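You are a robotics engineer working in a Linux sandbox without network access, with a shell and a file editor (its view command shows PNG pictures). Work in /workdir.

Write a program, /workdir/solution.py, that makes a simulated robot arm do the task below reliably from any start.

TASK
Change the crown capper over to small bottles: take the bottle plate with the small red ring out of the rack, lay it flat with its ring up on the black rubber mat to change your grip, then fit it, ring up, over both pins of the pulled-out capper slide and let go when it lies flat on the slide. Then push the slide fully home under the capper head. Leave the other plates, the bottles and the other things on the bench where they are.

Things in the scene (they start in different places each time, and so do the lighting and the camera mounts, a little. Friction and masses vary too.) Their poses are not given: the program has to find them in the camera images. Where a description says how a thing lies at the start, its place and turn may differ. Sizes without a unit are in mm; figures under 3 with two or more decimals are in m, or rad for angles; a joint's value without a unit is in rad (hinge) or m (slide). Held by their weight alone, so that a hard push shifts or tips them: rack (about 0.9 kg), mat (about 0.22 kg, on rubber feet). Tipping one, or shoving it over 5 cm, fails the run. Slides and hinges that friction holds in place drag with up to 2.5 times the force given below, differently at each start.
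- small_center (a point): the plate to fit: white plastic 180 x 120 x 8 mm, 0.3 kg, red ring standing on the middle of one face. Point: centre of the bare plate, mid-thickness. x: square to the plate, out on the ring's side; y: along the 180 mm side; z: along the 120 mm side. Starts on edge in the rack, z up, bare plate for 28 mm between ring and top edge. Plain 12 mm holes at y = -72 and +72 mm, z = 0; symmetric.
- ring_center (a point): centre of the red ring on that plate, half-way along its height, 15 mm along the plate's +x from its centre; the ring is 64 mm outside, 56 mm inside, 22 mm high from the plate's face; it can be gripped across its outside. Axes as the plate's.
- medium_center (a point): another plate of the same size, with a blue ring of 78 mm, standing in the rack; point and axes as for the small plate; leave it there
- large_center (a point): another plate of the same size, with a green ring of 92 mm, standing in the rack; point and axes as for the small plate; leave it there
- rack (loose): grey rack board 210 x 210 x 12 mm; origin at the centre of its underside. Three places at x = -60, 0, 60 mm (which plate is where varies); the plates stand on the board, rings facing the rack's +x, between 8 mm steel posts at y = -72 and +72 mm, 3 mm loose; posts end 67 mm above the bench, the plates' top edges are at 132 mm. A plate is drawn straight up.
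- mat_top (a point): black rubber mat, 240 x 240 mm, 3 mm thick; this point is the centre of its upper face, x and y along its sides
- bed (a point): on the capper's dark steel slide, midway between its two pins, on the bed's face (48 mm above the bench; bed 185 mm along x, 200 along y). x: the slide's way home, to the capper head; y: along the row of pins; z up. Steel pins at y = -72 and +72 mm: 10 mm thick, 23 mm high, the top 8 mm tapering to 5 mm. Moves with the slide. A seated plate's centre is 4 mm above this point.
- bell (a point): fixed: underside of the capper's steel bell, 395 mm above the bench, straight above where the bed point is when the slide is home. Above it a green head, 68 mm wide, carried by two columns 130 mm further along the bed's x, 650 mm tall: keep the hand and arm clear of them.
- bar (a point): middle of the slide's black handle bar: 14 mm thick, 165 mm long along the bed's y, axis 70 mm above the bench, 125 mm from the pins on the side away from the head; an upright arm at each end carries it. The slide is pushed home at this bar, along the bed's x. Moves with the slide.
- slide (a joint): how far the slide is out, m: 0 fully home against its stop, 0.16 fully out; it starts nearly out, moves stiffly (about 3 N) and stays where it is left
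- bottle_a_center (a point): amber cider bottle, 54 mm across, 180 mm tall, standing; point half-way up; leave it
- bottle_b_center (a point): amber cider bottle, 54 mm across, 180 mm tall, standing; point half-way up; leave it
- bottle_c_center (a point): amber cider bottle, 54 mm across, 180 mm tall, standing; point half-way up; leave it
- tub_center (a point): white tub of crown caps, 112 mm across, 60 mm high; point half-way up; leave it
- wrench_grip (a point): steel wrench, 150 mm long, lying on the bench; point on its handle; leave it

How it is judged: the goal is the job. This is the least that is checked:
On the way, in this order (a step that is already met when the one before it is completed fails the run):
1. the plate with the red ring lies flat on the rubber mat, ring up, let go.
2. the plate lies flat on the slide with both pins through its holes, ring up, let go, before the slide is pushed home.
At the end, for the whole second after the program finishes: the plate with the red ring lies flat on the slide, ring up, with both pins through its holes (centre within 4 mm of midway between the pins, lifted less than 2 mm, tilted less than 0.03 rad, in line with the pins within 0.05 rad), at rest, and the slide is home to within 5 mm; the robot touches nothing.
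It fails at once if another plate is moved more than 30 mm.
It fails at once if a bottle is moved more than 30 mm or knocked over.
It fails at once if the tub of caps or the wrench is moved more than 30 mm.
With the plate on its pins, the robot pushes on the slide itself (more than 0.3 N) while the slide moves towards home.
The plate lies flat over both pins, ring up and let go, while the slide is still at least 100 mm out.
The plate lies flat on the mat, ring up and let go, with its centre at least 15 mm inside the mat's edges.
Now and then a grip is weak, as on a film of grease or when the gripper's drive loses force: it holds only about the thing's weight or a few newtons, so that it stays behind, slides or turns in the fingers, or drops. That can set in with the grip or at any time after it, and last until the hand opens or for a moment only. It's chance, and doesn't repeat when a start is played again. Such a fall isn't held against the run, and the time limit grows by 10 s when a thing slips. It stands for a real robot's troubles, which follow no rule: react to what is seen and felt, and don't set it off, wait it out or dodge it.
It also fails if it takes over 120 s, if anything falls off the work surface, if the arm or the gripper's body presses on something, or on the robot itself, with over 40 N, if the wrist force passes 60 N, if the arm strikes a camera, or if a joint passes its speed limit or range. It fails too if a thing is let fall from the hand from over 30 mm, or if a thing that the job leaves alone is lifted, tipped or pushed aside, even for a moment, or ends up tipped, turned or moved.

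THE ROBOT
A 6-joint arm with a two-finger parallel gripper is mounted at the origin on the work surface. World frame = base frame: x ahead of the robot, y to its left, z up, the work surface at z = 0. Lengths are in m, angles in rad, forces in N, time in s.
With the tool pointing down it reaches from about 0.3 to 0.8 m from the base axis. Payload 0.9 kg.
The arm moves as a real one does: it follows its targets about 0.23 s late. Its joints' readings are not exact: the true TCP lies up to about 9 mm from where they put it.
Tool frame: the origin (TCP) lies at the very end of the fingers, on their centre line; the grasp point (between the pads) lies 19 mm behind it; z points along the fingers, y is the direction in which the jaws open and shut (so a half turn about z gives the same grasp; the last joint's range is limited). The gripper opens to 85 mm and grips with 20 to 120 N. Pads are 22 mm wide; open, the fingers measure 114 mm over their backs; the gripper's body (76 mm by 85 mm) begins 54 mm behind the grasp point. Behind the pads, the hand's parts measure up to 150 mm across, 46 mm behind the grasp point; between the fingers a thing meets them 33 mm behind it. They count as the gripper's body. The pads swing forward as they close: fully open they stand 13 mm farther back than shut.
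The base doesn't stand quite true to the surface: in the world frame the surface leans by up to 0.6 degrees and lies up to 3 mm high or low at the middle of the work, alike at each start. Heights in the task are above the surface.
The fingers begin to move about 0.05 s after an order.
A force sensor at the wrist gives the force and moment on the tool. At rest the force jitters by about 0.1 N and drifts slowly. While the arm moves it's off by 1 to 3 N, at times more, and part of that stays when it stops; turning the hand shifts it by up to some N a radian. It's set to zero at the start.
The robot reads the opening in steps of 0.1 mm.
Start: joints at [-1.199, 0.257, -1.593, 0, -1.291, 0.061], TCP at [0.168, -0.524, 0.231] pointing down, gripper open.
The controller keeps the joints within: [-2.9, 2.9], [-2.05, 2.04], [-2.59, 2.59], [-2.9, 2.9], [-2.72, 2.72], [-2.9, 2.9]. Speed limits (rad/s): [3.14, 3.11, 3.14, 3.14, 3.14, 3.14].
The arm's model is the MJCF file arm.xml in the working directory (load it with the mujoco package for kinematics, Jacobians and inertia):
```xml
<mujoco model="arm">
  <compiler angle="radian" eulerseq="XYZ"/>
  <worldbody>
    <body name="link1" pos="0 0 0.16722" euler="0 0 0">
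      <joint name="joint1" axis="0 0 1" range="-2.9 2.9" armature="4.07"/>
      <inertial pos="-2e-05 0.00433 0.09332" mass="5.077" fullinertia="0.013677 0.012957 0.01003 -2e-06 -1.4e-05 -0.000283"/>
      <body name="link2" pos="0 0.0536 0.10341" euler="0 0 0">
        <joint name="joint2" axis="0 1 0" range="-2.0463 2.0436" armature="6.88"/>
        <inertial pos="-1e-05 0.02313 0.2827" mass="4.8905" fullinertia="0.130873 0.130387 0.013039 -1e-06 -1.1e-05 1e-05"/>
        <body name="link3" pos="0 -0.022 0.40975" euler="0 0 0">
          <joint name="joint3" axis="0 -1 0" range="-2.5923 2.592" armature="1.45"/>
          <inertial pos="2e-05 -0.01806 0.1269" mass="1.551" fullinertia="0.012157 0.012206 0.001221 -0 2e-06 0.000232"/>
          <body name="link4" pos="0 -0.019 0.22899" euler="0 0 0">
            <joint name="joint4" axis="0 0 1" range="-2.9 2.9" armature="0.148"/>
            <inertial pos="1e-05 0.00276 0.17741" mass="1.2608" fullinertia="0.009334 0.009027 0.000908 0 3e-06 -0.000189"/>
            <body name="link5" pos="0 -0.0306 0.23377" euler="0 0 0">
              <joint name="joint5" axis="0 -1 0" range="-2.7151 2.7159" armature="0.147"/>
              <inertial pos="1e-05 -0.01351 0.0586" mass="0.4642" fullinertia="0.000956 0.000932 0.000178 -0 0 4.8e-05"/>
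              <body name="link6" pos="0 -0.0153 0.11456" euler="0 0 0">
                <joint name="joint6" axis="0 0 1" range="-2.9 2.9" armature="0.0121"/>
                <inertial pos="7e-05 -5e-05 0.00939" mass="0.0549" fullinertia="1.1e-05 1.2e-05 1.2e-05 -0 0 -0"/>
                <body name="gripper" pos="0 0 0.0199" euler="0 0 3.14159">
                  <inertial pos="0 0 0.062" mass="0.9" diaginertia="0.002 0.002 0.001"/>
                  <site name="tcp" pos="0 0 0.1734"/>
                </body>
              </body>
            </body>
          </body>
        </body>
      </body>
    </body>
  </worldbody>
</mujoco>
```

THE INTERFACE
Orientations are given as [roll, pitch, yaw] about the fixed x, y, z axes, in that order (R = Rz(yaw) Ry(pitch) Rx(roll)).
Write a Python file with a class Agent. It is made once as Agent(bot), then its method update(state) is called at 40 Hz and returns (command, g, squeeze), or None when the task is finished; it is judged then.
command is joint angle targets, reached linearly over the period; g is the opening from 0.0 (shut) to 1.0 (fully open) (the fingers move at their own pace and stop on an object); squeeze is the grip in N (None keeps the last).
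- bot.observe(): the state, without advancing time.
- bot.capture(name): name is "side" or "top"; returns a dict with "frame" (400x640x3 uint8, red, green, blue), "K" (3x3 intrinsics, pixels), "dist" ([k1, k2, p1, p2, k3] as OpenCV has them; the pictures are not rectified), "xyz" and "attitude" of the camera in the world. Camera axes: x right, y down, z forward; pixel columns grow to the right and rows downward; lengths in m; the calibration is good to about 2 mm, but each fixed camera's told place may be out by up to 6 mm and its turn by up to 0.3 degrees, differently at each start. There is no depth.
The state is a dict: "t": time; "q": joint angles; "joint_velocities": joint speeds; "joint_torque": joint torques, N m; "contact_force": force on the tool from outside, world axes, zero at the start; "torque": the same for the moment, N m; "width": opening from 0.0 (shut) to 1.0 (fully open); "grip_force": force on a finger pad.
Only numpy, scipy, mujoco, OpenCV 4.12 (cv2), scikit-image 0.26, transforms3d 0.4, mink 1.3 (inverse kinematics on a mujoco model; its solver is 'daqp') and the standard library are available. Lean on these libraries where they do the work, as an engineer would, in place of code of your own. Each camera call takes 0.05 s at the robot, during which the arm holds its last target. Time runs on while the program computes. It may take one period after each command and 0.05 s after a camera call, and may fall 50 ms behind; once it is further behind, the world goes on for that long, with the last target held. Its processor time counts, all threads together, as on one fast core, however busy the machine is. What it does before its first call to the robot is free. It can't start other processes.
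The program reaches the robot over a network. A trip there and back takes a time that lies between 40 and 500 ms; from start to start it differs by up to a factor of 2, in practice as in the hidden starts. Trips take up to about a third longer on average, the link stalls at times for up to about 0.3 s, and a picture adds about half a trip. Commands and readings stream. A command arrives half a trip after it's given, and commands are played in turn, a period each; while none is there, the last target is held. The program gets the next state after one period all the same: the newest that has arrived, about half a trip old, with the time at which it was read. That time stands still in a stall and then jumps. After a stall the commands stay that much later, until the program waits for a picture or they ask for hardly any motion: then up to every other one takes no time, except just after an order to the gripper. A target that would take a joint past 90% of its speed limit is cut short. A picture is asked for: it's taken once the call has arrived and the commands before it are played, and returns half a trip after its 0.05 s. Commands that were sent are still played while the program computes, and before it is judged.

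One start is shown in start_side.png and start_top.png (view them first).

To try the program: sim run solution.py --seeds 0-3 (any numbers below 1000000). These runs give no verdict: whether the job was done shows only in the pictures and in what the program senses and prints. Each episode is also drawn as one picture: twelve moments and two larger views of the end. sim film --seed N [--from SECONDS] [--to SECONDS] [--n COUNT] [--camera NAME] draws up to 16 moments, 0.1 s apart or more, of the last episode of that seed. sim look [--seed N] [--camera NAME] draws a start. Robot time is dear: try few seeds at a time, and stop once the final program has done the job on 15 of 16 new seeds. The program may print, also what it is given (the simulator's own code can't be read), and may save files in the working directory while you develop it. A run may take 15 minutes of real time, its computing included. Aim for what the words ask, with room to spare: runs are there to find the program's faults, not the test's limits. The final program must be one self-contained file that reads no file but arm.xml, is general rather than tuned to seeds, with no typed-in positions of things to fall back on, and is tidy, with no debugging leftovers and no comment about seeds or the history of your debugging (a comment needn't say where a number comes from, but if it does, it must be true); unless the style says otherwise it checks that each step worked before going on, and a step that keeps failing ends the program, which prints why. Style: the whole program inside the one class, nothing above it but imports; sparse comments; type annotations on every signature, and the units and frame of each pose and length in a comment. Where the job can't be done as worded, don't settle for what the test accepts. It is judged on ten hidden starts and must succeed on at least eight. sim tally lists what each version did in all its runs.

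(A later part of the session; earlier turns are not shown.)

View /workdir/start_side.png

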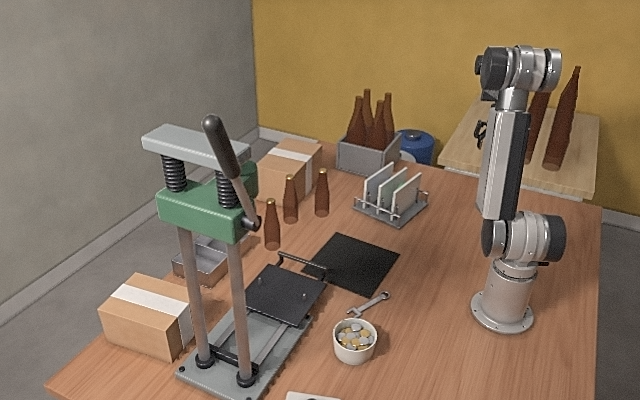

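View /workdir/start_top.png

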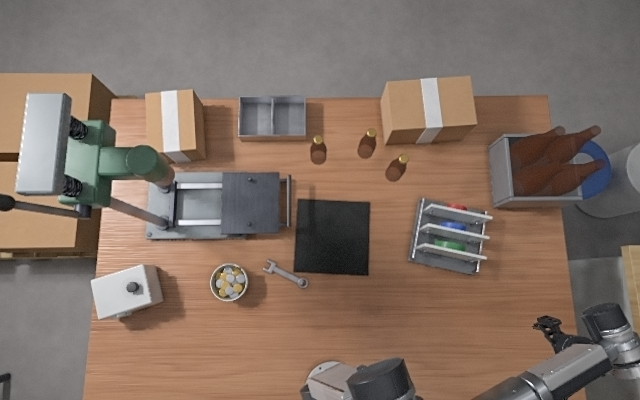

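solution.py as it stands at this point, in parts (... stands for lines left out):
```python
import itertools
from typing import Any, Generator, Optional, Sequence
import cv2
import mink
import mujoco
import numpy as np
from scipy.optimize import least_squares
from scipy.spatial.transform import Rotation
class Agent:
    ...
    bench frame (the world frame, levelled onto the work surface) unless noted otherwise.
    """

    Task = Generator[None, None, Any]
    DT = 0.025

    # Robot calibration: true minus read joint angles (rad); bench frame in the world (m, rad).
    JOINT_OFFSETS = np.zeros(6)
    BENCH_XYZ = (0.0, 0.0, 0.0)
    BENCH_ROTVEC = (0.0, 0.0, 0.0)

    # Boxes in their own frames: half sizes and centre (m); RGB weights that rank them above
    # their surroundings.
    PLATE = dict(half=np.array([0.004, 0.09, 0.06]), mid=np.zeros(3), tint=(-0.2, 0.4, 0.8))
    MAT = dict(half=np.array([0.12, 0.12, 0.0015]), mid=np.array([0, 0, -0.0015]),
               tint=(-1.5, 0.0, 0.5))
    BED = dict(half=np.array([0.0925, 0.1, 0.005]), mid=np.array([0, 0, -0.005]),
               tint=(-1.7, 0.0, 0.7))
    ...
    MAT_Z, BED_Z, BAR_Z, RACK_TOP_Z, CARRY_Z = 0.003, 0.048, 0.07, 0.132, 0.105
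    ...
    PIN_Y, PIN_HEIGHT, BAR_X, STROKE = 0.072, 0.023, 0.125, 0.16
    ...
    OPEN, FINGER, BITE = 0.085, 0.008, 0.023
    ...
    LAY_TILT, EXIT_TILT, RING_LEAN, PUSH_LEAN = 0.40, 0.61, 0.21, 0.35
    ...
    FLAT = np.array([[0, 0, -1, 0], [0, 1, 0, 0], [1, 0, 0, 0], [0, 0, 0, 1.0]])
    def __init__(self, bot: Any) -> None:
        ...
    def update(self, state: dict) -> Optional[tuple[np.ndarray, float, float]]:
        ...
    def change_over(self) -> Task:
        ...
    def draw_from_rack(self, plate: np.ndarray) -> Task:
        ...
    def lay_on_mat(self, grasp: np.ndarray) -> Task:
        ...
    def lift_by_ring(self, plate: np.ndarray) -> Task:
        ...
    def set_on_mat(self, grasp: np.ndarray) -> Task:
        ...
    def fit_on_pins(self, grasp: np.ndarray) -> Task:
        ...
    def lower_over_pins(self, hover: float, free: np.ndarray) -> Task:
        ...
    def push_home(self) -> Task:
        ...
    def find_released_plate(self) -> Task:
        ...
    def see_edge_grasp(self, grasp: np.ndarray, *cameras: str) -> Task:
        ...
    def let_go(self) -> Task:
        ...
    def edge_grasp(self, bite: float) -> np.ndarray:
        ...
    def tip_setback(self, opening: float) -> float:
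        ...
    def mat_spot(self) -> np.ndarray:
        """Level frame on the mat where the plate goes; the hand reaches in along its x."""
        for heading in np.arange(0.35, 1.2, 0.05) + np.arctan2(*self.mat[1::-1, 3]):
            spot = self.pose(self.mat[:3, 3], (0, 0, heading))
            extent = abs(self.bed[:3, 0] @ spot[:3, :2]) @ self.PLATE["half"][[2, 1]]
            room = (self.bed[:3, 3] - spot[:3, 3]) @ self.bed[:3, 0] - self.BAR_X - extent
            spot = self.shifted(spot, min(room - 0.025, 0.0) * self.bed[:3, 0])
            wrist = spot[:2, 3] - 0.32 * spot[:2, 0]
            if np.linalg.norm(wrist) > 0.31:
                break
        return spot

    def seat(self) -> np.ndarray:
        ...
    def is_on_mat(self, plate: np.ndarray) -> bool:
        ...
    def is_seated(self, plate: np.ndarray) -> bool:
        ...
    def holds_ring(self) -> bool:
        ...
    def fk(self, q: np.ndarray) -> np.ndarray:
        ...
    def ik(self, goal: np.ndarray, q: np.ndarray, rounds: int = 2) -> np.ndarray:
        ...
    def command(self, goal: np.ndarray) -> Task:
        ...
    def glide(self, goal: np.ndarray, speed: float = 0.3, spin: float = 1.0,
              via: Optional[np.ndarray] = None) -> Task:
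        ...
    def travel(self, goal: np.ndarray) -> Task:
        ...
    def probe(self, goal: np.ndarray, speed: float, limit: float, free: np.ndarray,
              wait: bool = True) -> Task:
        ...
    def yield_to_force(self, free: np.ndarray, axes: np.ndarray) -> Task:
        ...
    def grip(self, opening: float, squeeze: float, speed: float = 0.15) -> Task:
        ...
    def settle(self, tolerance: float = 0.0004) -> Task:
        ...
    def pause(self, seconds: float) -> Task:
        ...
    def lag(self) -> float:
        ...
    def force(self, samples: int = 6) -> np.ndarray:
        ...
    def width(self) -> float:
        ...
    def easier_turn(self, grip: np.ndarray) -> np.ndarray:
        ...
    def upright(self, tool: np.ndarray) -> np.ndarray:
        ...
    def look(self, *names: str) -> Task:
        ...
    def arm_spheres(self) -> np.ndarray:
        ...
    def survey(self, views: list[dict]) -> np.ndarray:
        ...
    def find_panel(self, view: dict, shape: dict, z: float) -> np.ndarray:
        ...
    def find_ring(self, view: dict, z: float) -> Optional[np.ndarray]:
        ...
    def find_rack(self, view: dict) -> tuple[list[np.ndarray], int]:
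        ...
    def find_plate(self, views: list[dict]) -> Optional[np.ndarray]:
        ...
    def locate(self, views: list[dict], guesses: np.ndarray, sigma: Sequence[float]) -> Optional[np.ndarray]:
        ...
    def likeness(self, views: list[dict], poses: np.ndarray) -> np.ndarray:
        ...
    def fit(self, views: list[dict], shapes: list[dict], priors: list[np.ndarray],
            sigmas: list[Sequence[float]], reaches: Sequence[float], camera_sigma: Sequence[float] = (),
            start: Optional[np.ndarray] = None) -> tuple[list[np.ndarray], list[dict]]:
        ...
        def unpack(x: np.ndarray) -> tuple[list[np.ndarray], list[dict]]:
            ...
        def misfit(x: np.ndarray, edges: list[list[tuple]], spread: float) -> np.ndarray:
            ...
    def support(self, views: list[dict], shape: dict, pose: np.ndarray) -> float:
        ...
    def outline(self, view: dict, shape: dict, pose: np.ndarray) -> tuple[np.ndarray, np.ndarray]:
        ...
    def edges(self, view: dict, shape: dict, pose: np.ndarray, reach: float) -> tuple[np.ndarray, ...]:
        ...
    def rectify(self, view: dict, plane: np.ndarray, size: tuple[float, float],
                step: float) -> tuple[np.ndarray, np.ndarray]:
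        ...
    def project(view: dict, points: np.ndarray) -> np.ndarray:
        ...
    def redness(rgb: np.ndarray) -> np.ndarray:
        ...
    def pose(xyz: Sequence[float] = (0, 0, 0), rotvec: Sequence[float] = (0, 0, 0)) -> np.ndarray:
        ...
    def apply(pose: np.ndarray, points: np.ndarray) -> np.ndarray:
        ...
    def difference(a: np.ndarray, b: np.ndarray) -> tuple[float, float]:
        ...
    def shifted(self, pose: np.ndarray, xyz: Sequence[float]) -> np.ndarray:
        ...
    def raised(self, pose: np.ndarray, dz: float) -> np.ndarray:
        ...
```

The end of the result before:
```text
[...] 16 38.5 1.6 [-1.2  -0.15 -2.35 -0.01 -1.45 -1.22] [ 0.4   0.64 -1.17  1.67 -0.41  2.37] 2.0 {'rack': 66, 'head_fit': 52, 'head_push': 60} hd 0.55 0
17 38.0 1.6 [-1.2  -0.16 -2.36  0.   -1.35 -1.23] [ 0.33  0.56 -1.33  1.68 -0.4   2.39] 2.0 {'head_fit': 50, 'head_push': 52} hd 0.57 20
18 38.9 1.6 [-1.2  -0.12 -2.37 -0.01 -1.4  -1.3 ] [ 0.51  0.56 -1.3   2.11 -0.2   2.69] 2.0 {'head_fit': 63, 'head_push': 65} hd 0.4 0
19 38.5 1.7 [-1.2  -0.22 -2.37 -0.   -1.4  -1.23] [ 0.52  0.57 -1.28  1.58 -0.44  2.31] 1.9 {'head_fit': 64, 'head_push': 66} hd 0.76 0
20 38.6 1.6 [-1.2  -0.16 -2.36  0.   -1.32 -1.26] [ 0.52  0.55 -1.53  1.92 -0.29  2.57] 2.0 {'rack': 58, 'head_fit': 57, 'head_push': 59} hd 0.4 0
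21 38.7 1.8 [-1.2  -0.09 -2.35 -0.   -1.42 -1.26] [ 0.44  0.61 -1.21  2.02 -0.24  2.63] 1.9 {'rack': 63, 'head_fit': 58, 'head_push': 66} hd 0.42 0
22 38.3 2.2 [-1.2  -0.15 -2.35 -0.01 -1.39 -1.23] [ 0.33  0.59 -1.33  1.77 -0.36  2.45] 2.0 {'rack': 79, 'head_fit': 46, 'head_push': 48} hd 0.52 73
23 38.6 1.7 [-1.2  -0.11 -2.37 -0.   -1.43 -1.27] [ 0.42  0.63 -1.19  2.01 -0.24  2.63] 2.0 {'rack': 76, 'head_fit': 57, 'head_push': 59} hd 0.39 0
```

```bash
cd /workdir; sed -i 's/np.arange(0.35, 1.2, 0.05)/np.arange(0.5, 1.2, 0.05)/; s/JOINT_OFFSETS = np.zeros(6)/JOINT_OFFSETS = np.array([0, 0.009, -0.006, 0, 0, 0])/; s/BENCH_XYZ = (0.0, 0.0, 0.0)/BENCH_XYZ = (0.0, 0.0, -0.003)/; s/BENCH_ROTVEC = (0.0, 0.0, 0.0)/BENCH_ROTVEC = (-0.008, 0.0, 0.0)/' solution.py
python dry.py | grep -v Done | cut -c1-200 | head -24
cat > tail.py <<'E'


Base = Agent
import pickle, time
np.set_printoptions(precision=1, suppress=True, linewidth=200)
class Spy:
    def __init__(s, bot, ag): s.bot, s.ag = bot, ag
    def capture(s, n):
        c = s.bot.capture(n); a = s.ag
        a.shots.append(dict(name=n, shot=c, q=np.array(a.q), t=a.state['t'], w=a.width(), ph=a.ph, n=a.nlook)); return c
class Agent(Base):
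    def __init__(s, bot):
        Base.__init__(s, Spy(bot, s)); s.shots = []; s.log = []; s.ev = []; s.ph = ''; s.nlook = 0; s.fits = []
    def say(s, *a): print('%.1f' % s.state['t'], *a)
    def update(s, st):
        try: r = Base.update(s, st)
        except Exception:
            import traceback; print(traceback.format_exc()); r = None
        s.log.append(np.r_[st['t'], s.target[:3, 3], s.fk(st['q'])[:3, 3], s.forces[-1], st['torque'], st['width'] * .085, s.opening, st['grip_force'], st['q']])
        if r is None:
            k = '%d' % (abs(s.shots[0]['shot']['xyz'][0] * 1e7) % 1e5)
            pickle.dump(dict(shots=s.shots, log=np.array(s.log), ev=s.ev, fits=s.fits, cams=s.cameras, things=[getattr(s, n, None) for n in ('mat', 'bed', 'rack')]), open(f'd/run_{k}.pkl', 'wb')); print('id', k)
        return r
    def look(s, *n):
        s.nlook += 1
        return (yield from Base.look(s, *n))
    def locate(s, v, g, sig):
        t = time.process_time(); r = Base.locate(s, v, g, sig); s.fits.append((s.nlook, g, r))
        if r is None: s.say('  locate None')
        elif g.ndim == 2:
            d = np.linalg.inv(g) @ r; s.say('  locate d', d[:3, 3] * 1e3, Rotation.from_matrix(d[:3, :3]).as_rotvec() * 1e3, 'sup %.2f' % s.support(v, s.PLATE, r), 'w %.1f' % (s.width() * 1e3))
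        else:
            d = np.linalg.inv(s.seat()) @ r
            s.say('  found', r[:3, 3] * 1e3, 'up %.3f' % r[2, 0], 'sup %.2f' % s.support(v, s.PLATE, r), 'vs spot', (r - s.mat_spot())[:3, 3] * 1e3, 'vs seat', d[:3, 3] * 1e3, '%.3f' % d[1, 2])
        return r
    def probe(s, goal, speed, limit, free, *a, **k):
        n = len(s.log); r = yield from Base.probe(s, goal, speed, limit, free, *a, **k)
        F = np.array(s.log[n:] or s.log[-1:])[:, 7:10] - free
        s.say('  probe', r, 'left %.1f' % (1e3 * np.linalg.norm((goal - s.target)[:3, 3])), 'peak', F[np.linalg.norm(F, axis=1).argmax()], 'end', s.force() - free); s.ev.append((s.ph, r, s.q.copy(), s.nlook)); return r
    def yield_to_force(s, free, axes):
        p = s.target[:3, 3].copy(); f = s.force() - free; yield from Base.yield_to_force(s, free, axes)
        if np.linalg.norm(s.target[:3, 3] - p) > 0: s.say('  yield', f, '->', s.force() - free, 'moved', (s.target[:3, 3] - p) * 1e3, 'w %.1f' % (s.width() * 1e3))
def wrap(n):
    def f(s, *a):
        s.say(n); s.ph = n
        return (yield from getattr(Base, n)(s, *a))
    setattr(Agent, n, f)
for n in 'draw_from_rack lay_on_mat lift_by_ring set_on_mat fit_on_pins push_home let_go'.split(): wrap(n)
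E
cat solution.py tail.py > dev.py; sim run dev.py --seeds 0-1
```

```text
0 38.3 1.6 [-1.2  -0.19 -2.35 -0.01 -1.39 -1.23] [ 0.49  0.56 -1.32  1.59 -0.43  2.32] 1.9 {'head_fit': 62, 'head_push': 67} hd 0.68 0
1 38.4 1.6 [-1.2  -0.2  -2.34 -0.02 -1.32 -1.26] [ 0.49  0.63 -1.43  1.9  -0.29  2.56] 2.0 {'rack': 30, 'head_fit': 50, 'head_push': 58} hd 0.64 9
2 38.6 1.5 [-1.2  -0.16 -2.34 -0.01 -1.41 -1.24] [ 0.47  0.59 -1.23  1.76 -0.36  2.45] 2.0 {'head_fit': 61, 'head_push': 65} hd 0.54 0
3 38.4 1.5 [-1.2  -0.18 -2.36 -0.01 -1.4  -1.23] [ 0.41  0.56 -1.28  1.59 -0.43  2.32] 2.0 {'rack': 59, 'head_fit': 51, 'head_push': 55} hd 0.58 0
4 38.4 1.6 [-1.2  -0.15 -2.35 -0.02 -1.37 -1.24] [ 0.45  0.56 -1.41  1.76 -0.35  2.45] 2.0 {'rack': 66, 'head_fit': 60, 'head_push': 62} hd 0.51 0
5 38.6 1.6 [-1.2  -0.03 -2.24 -0.01 -1.41 -1.2 ] [ 0.42  0.6  -1.25  1.96 -0.28  2.58] 2.0 {'rack': 31, 'head_fit': 55, 'head_push': 57} hd 0.46 0
6 38.1 1.4 [-1.2  -0.21 -2.36 -0.01 -1.35 -1.23] [ 0.42  0.55 -1.44  1.57 -0.44  2.31] 2.0 {'head_fit': 53, 'head_push': 61} hd 0.72 28
7 38.6 1.5 [-1.2  -0.03 -2.26 -0.01 -1.38 -1.21] [ 0.49  0.59 -1.33  1.96 -0.28  2.58] 2.0 {'rack': 80, 'head_fit': 59, 'head_push': 61} hd 0.39 0
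8 38.5 1.4 [-1.2  -0.15 -2.34 -0.01 -1.39 -1.25] [ 0.39  0.56 -1.32  1.85 -0.32  2.51] 2.0 {'rack': 79, 'head_fit': 49, 'head_push': 53} hd 0.42 0
9 38.6 1.5 [-1.2  -0.19 -2.36 -0.01 -1.37 -1.27] [ 0.49  0.58 -1.37  1.84 -0.31  2.51] 2.0 {'head_fit': 51, 'head_push': 56} hd 0.63 0
10 38.7 1.5 [-1.2  -0.12 -2.35 -0.01 -1.46 -1.27] [ 0.44  0.68 -1.09  1.92 -0.28  2.57] 2.0 {'head_fit': 57, 'head_push': 59} hd 0.52 2
11 38.1 1.6 [-1.2  -0.17 -2.35  0.   -1.32 -1.23] [ 0.47  0.56 -1.45  1.59 -0.43  2.32] 1.9 {'rack': 73, 'head_fit': 61, 'head_push': 63} hd 0.55 0
12 38.3 1.5 [-1.2  -0.14 -2.34 -0.   -1.33 -1.26] [ 0.5   0.56 -1.53  1.91 -0.28  2.56] 2.0 {'rack': 36, 'head_fit': 60, 'head_push': 65} hd 0.59 7
13 38.1 1.6 [-1.2  -0.11 -2.29  0.   -1.35 -1.2 ] [ 0.38  0.57 -1.36  1.76 -0.37  2.44] 2.0 {'rack': 80, 'head_fit': 53, 'head_push': 55} hd 0.59 62
14 39.0 1.5 [-1.2  -0.05 -2.28 -0.01 -1.47 -1.22] [ 0.51  0.68 -1.07  1.95 -0.28  2.58] 1.9 {'rack': 80, 'head_fit': 52, 'head_push': 60} hd 0.45 0
15 38.4 1.5 [-1.2  -0.16 -2.36  0.   -1.29 -1.27] [ 0.48  0.55 -1.49  1.93 -0.27  2.58] 2.0 {'rack': 83, 'head_fit': 62, 'head_push': 66} hd 0.44 0
16 38.5 1.5 [-1.2  -0.16 -2.34 -0.01 -1.44 -1.23] [ 0.4   0.63 -1.17  1.67 -0.39  2.39] 2.0 {'rack': 66, 'head_fit': 53, 'head_push': 57} hd 0.55 0
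17 38.1 1.6 [-1.2  -0.17 -2.36  0.   -1.35 -1.24] [ 0.33  0.55 -1.33  1.68 -0.39  2.4 ] 2.0 {'head_fit': 50, 'head_push': 54} hd 0.56 20
18 38.7 1.6 [-1.2  -0.1  -2.3  -0.01 -1.39 -1.23] [ 0.52  0.58 -1.3   1.95 -0.28  2.58] 2.0 {'rack': 67, 'head_fit': 64, 'head_push': 66} hd 0.5 0
19 38.5 1.4 [-1.2  -0.23 -2.37 -0.01 -1.39 -1.24] [ 0.52  0.56 -1.28  1.58 -0.43  2.32] 2.0 {'head_fit': 64, 'head_push': 69} hd 0.76 0
20 38.5 1.6 [-1.2  -0.17 -2.36  0.   -1.31 -1.27] [ 0.52  0.55 -1.54  1.93 -0.27  2.58] 2.0 {'rack': 58, 'head_fit': 57, 'head_push': 65} hd 0.4 0
21 38.6 1.5 [-1.2  -0.07 -2.3  -0.01 -1.41 -1.24] [ 0.44  0.6  -1.21  1.95 -0.28  2.58] 1.9 {'rack': 54, 'head_fit': 58, 'head_push': 60} hd 0.47 0
22 38.3 1.5 [-1.2  -0.14 -2.31 -0.02 -1.39 -1.21] [ 0.34  0.59 -1.33  1.7  -0.39  2.4 ] 2.0 {'rack': 69, 'head_fit': 47, 'head_push': 48} hd 0.57 74
23 38.6 1.5 [-1.2  -0.09 -2.33 -0.01 -1.42 -1.25] [ 0.42  0.62 -1.19  1.94 -0.27  2.58] 1.9 {'rack': 66, 'head_fit': 57, 'head_push': 61} hd 0.44 0
seed 0: ran (127.69 s, 1.69 s of it while the program computed)
  peaks (forces smoothed over 0.04 s; joint_speed as a share of its limit): {'wrist_N': 59.4, 'joint_speed': 0.5}
  printed:
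    0.7 draw_from_rack
    6.0   probe False left 0.0 peak [ 0.7 -0.3  0.9] end [0.3 0.2 0.1]
    10.1   yield [-5.6  0.7  8.1] -> [-2.4 -0.5  8.1] moved [-1.6  0.   0. ] w 6.6
    11.7   locate d [1.9 3.2 3.1] [-19.8   1.  -11.5] sup 0.92 w 6.6
    12.3 lay_on_mat
    16.6   locate d [ 0.8 -5.6 -4.3] [-74.4  -4.3  16.5] sup 0.83 w 6.4
    19.2   probe True left 8.1 peak [-4.2 -3.5  6.4] end [-3.4 -2.2  5.6]
    23.7   found [490.  -12.9   8.2] up 0.995 sup 0.58 vs spot [-1.5 -1.9  5.9] vs seat [-43.2 -36.3 288. ] 0.642
    23.7 lift_by_ring
    28.8   probe False left 0.0 peak [0.6 0.4 0.6] end [0.2 0.1 0.4]
    31.1 set_on_mat
    34.9   probe True left 10.8 peak [-2.2 -0.9  4.7] end [-2.2 -0.8  4.6]
    34.9 let_go
    37.7   found [496.3 -13.9  12.5] up 0.996 sup 0.52 vs spot [ 4.8 -2.8 10.2] vs seat [-38.8 -42.7 288.1] 0.738
    37.7 lift_by_ring
    40.9   probe False left 0.0 peak [ 0.1 -1.1  0.3] end [-0.1 -0.3  0.1]
    43.2 set_on_mat
    46.9   probe True left 12.3 peak [-5.3  1.4  9.7] end [-5.4  1.4  9.5]
    46.9 let_go
    49.7   locate None
    53.4   found [498.9 -18.5   7.3] up 0.998 sup 0.58 vs spot [ 7.4 -7.5  4.9] vs seat [-44.1 -45.9 292.3] 0.651
    53.4 lift_by_ring
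    58.0   probe False left 0.0 peak [-0.7  1.   1.4] end [-0.5  0.9  1.3]
    60.3 set_on_mat
    64.3   probe True left 10.2 peak [-2.8 -1.1  4.9] end [-2.7 -1.2  4.8]
    64.3 let_go
    67.2   locate None
    70.8   found [497.7 -14.7   9.2] up 0.999 sup 0.65 vs spot [ 6.2 -3.7  6.9] vs seat [-42.2 -44.2 288.7] 0.655
    70.8 lift_by_ring
    75.5   probe False left 0.0 peak [ 0.1  1.  -0.2] end [-0.2  0.1 -0. ]
    77.8 set_on_mat
    82.0   probe True left 9.2 peak [-3.1 -0.6  5. ] end [-3.  -0.7  5. ]
    82.0 let_go
    84.8   found [498.2 -17.5   8.5] up 1.000 sup 0.76 vs spot [ 6.7 -6.4  6.2] vs seat [-42.8 -45.1 291.4] 0.693
    84.8 lift_by_ring
    88.1   probe False left 0.0 peak [-0.8 -0.2  0.8] end [-0.3 -0.3  0.2]
    90.4 fit_on_pins
    93.5   locate d [-1.7 -8.2  2.2] [-17.7   9.4  14.4] sup 0.96 w 61.5
    95.1   locate d [-0.4 -0.1  0.5] [1.5 3.6 4.2] sup 0.95 w 61.5
    99.2   probe False left 0.0 peak [-1.   0.1 -0.1] end [-0.2  0.   0.3]
    100.6   probe False left 0.0 peak [-0.7 -0.1 -0.6] end [-0.4  0.1 -0.2]
    103.1   probe True left 6.8 peak [-2.7 -1.2  9.7] end [-2.8 -1.3  9.6]
    103.1 let_go
    105.9   found [496.2 278.2  54.8] up 1.000 sup 0.89 vs spot [  4.7 289.3  52.5] vs seat [ 3.2 -0.8 -1.1] 0.011
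    105.9 push_home
    112.5   probe False left 0.0 peak [-1.3 -9.1  1. ] end [-4.2 -2.4 -3.9]
    123.5   probe True left 22.7 peak [ -8.2 -15.7  12.4] end [ -7.4 -15.2  12. ]
    126.2   locate d [ 2.3 -1.4  2.7] [-5.7  3.4 -8.6] sup 0.87 w 0.0
    Done at 126.2 s: plate fitted, slide home
    id 39161
seed 1: stopped at 120.01 s: out of time (120.01 s, 0.97 s of it while the program computed)
  peaks (forces smoothed over 0.04 s; joint_speed as a share of its limit): {'wrist_N': 43.55, 'joint_speed': 0.55}
  printed:
    0.9 draw_from_rack
    6.4   probe False left 0.0 peak [-0.5 -0.9  0.8] end [-0.5  0.2  0.1]
    10.0   locate d [-0.3 -0.2 -5.1] [59.7 -5.8  3.4] sup 0.84 w 6.3
    10.6 lay_on_mat
    15.5   locate d [ 2.9 -4.6 -1.7] [  5.2 -11.3 -25.4] sup 0.89 w 6.3
    18.4   probe True left 8.2 peak [-3.  -4.1  9.1] end [-3.3 -4.1  8.7]
    23.4   found [546.9  67.2   8.8] up 0.999 sup 0.56 vs spot [-3.   1.1  6.9] vs seat [-43.   53.8 256.3] 0.883
    23.4 lift_by_ring
    28.9   probe False left 0.0 peak [0.6 0.2 0.6] end [ 0.1  0.3 -0.1]
    31.6 fit_on_pins
    35.4   locate d [-2.1 -3.4 -2.8] [ -4.9 -19.4  -5.6] sup 0.92 w 61.3
    37.5   locate d [3.7 1.  0.4] [  7.3 -57.2   0.2] sup 0.87 w 61.3
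    39.6   locate d [ 0.4  0.5 -0.2] [-1.9 -9.7  2.8] sup 0.93 w 61.3
    44.2   probe False left 0.0 peak [-4.  -5.6  2.6] end [-3.9 -5.5  2.6]
    46.8   yield [-3.9 -5.5  2.6] -> [-1.9 -2.4 -0.1] moved [-1.  -1.9  0. ] w 61.3
    48.2   probe False left 0.0 peak [-1.9 -2.  -0. ] end [-0.6 -1.   0.6]
    49.3   probe True left 11.5 peak [-6.  -7.  13.1] end [-5.8 -7.  13. ]
    51.1   yield [-5.8 -7.  13. ] -> [-1.9 -0.3 12.9] moved [-1.1 -1.4  0. ] w 61.3
    51.8   probe True left 10.2 peak [-3.3 -0.9 13.8] end [-3.2 -0.8 13.7]
    54.4   yield [-3.2 -0.8 13.7] -> [-5.  -0.3 20.4] moved [-1.6 -0.5  0. ] w 61.3
    55.2   probe True left 10.2 peak [-5.  -0.1 20.4] end [-5.  -0.1 20.3]
    57.8   yield [-5.  -0.1 20.3] -> [-4.9  2.  20.4] moved [-2.  -0.1  0. ] w 61.3
    58.5   probe True left 10.2 peak [-4.8  2.1 20.6] end [-4.8  2.2 20.4]
    61.1   yield [-4.8  2.2 20.4] -> [-6.7  1.2 21.1] moved [-1.9  0.7  0. ] w 61.3
    63.7   locate d [-0.  -0.2 -0.2] [ 1.  -2.4 -2. ] sup 0.84 w 61.3
    68.3   probe False left 0.0 peak [-4.  -4.7  2.3] end [-3.3 -4.6  2.6]
    71.0   yield [-3.3 -4.6  2.6] -> [-1.2 -1.9 -0.1] moved [-0.7 -1.7  0. ] w 61.3
    72.3   probe False left 0.0 peak [-1.2 -1.8  1.2] end [-1.1 -1.2  0.8]
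    73.5   probe True left 11.9 peak [-5.7 -7.3 13.2] end [-5.8 -7.1 13.1]
    75.3   yield [-5.8 -7.1 13.1] -> [-0.2 -0.  10. ] moved [-1.3 -1.4  0. ] w 61.3
    76.0   probe True left 10.2 peak [-2.6 -1.3 11.4] end [-2.4 -1.1 11.3]
    76.7   probe True left 10.1 peak [-3.4 -1.5 11.8] end [-3.1 -1.6 11.7]
    79.3   yield [-3.1 -1.6 11.7] -> [-4.7 -2.1 21.5] moved [-1.3 -0.7  0. ] w 61.3
    80.0   probe True left 10.1 peak [-4.5 -2.2 21.7] end [-4.3 -1.4 20.3]
    82.6   yield [-4.3 -1.4 20.3] -> [-4.3 -0.7 20.3] moved [-1.6 -0.5  0. ] w 61.3
    85.1   locate d [-0.  -0.   0.1] [ 0.4  2.3 -1. ] sup 0.88 w 61.3
    87.4   probe True left 12.6 peak [-3.7  0.4 16.1] end [-3.4  0.3 15.8]
    90.0   yield [-3.4  0.3 15.8] -> [-3.3  0.3 15.8] moved [-1.3  0.1  0. ] w 61.3
    90.8   probe True left 12.2 peak [-3.3  0.3 16.1] end [-2.8  0.1 15.5]
    93.2   locate d [-0.1  0.1 -0.1] [-0.  -1.4 -1. ] sup 0.88 w 61.3
    97.8   probe False left 0.0 peak [-5.   2.8  3.8] end [-4.8  3.6  1.8]
    99.6   yield [-4.8  3.6  1.8] -> [-1.3  1.3  0.3] moved [-1.   0.7  0. ] w 61.3
    100.9   probe False left 0.0 peak [-3.8  0.7  1. ] end [-2.5  1.2  0.9]
    102.1   probe True left 11.0 peak [-3.7 -6.2 11.4] end [-3.7 -6.  11.3]
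    104.7   yield [-3.7 -6.  11.3] -> [ 0.  -1.9 15. ] moved [-1. -2.  0.] w 61.3
    105.4   probe True left 10.2 peak [-1.1 -2.4 15.7] end [-0.8 -2.3 15.4]
    106.2   probe True left 9.9 peak [-1.7 -2.9 16.1] end [-1.6 -2.7 15.9]
    108.8   yield [-1.6 -2.7 15.9] -> [-3.  -3.4 18.6] moved [-0.8 -1.1  0. ] w 61.3
    109.5   probe True left 10.0 peak [-3.  -3.4 18.8] end [-3.  -3.4 18.7]
    112.2   yield [-3.  -3.4 18.7] -> [-2.8 -2.6 21.3] moved [-1.1 -1.3  0. ] w 61.3
    114.7   locate d [ 0.2 -0.1  0.1] [-0.8  1.1  3.9] sup 0.91 w 61.3
    119.2   probe False left 0.0 peak [ 5.  -4.6  2.2] end [ 4.9 -4.1  2.5]
seed 0 drawn, picture: /workdir/pics/film_33_0.png
seed 1 drawn, picture: /workdir/pics/film_33_1.png
2 run
```

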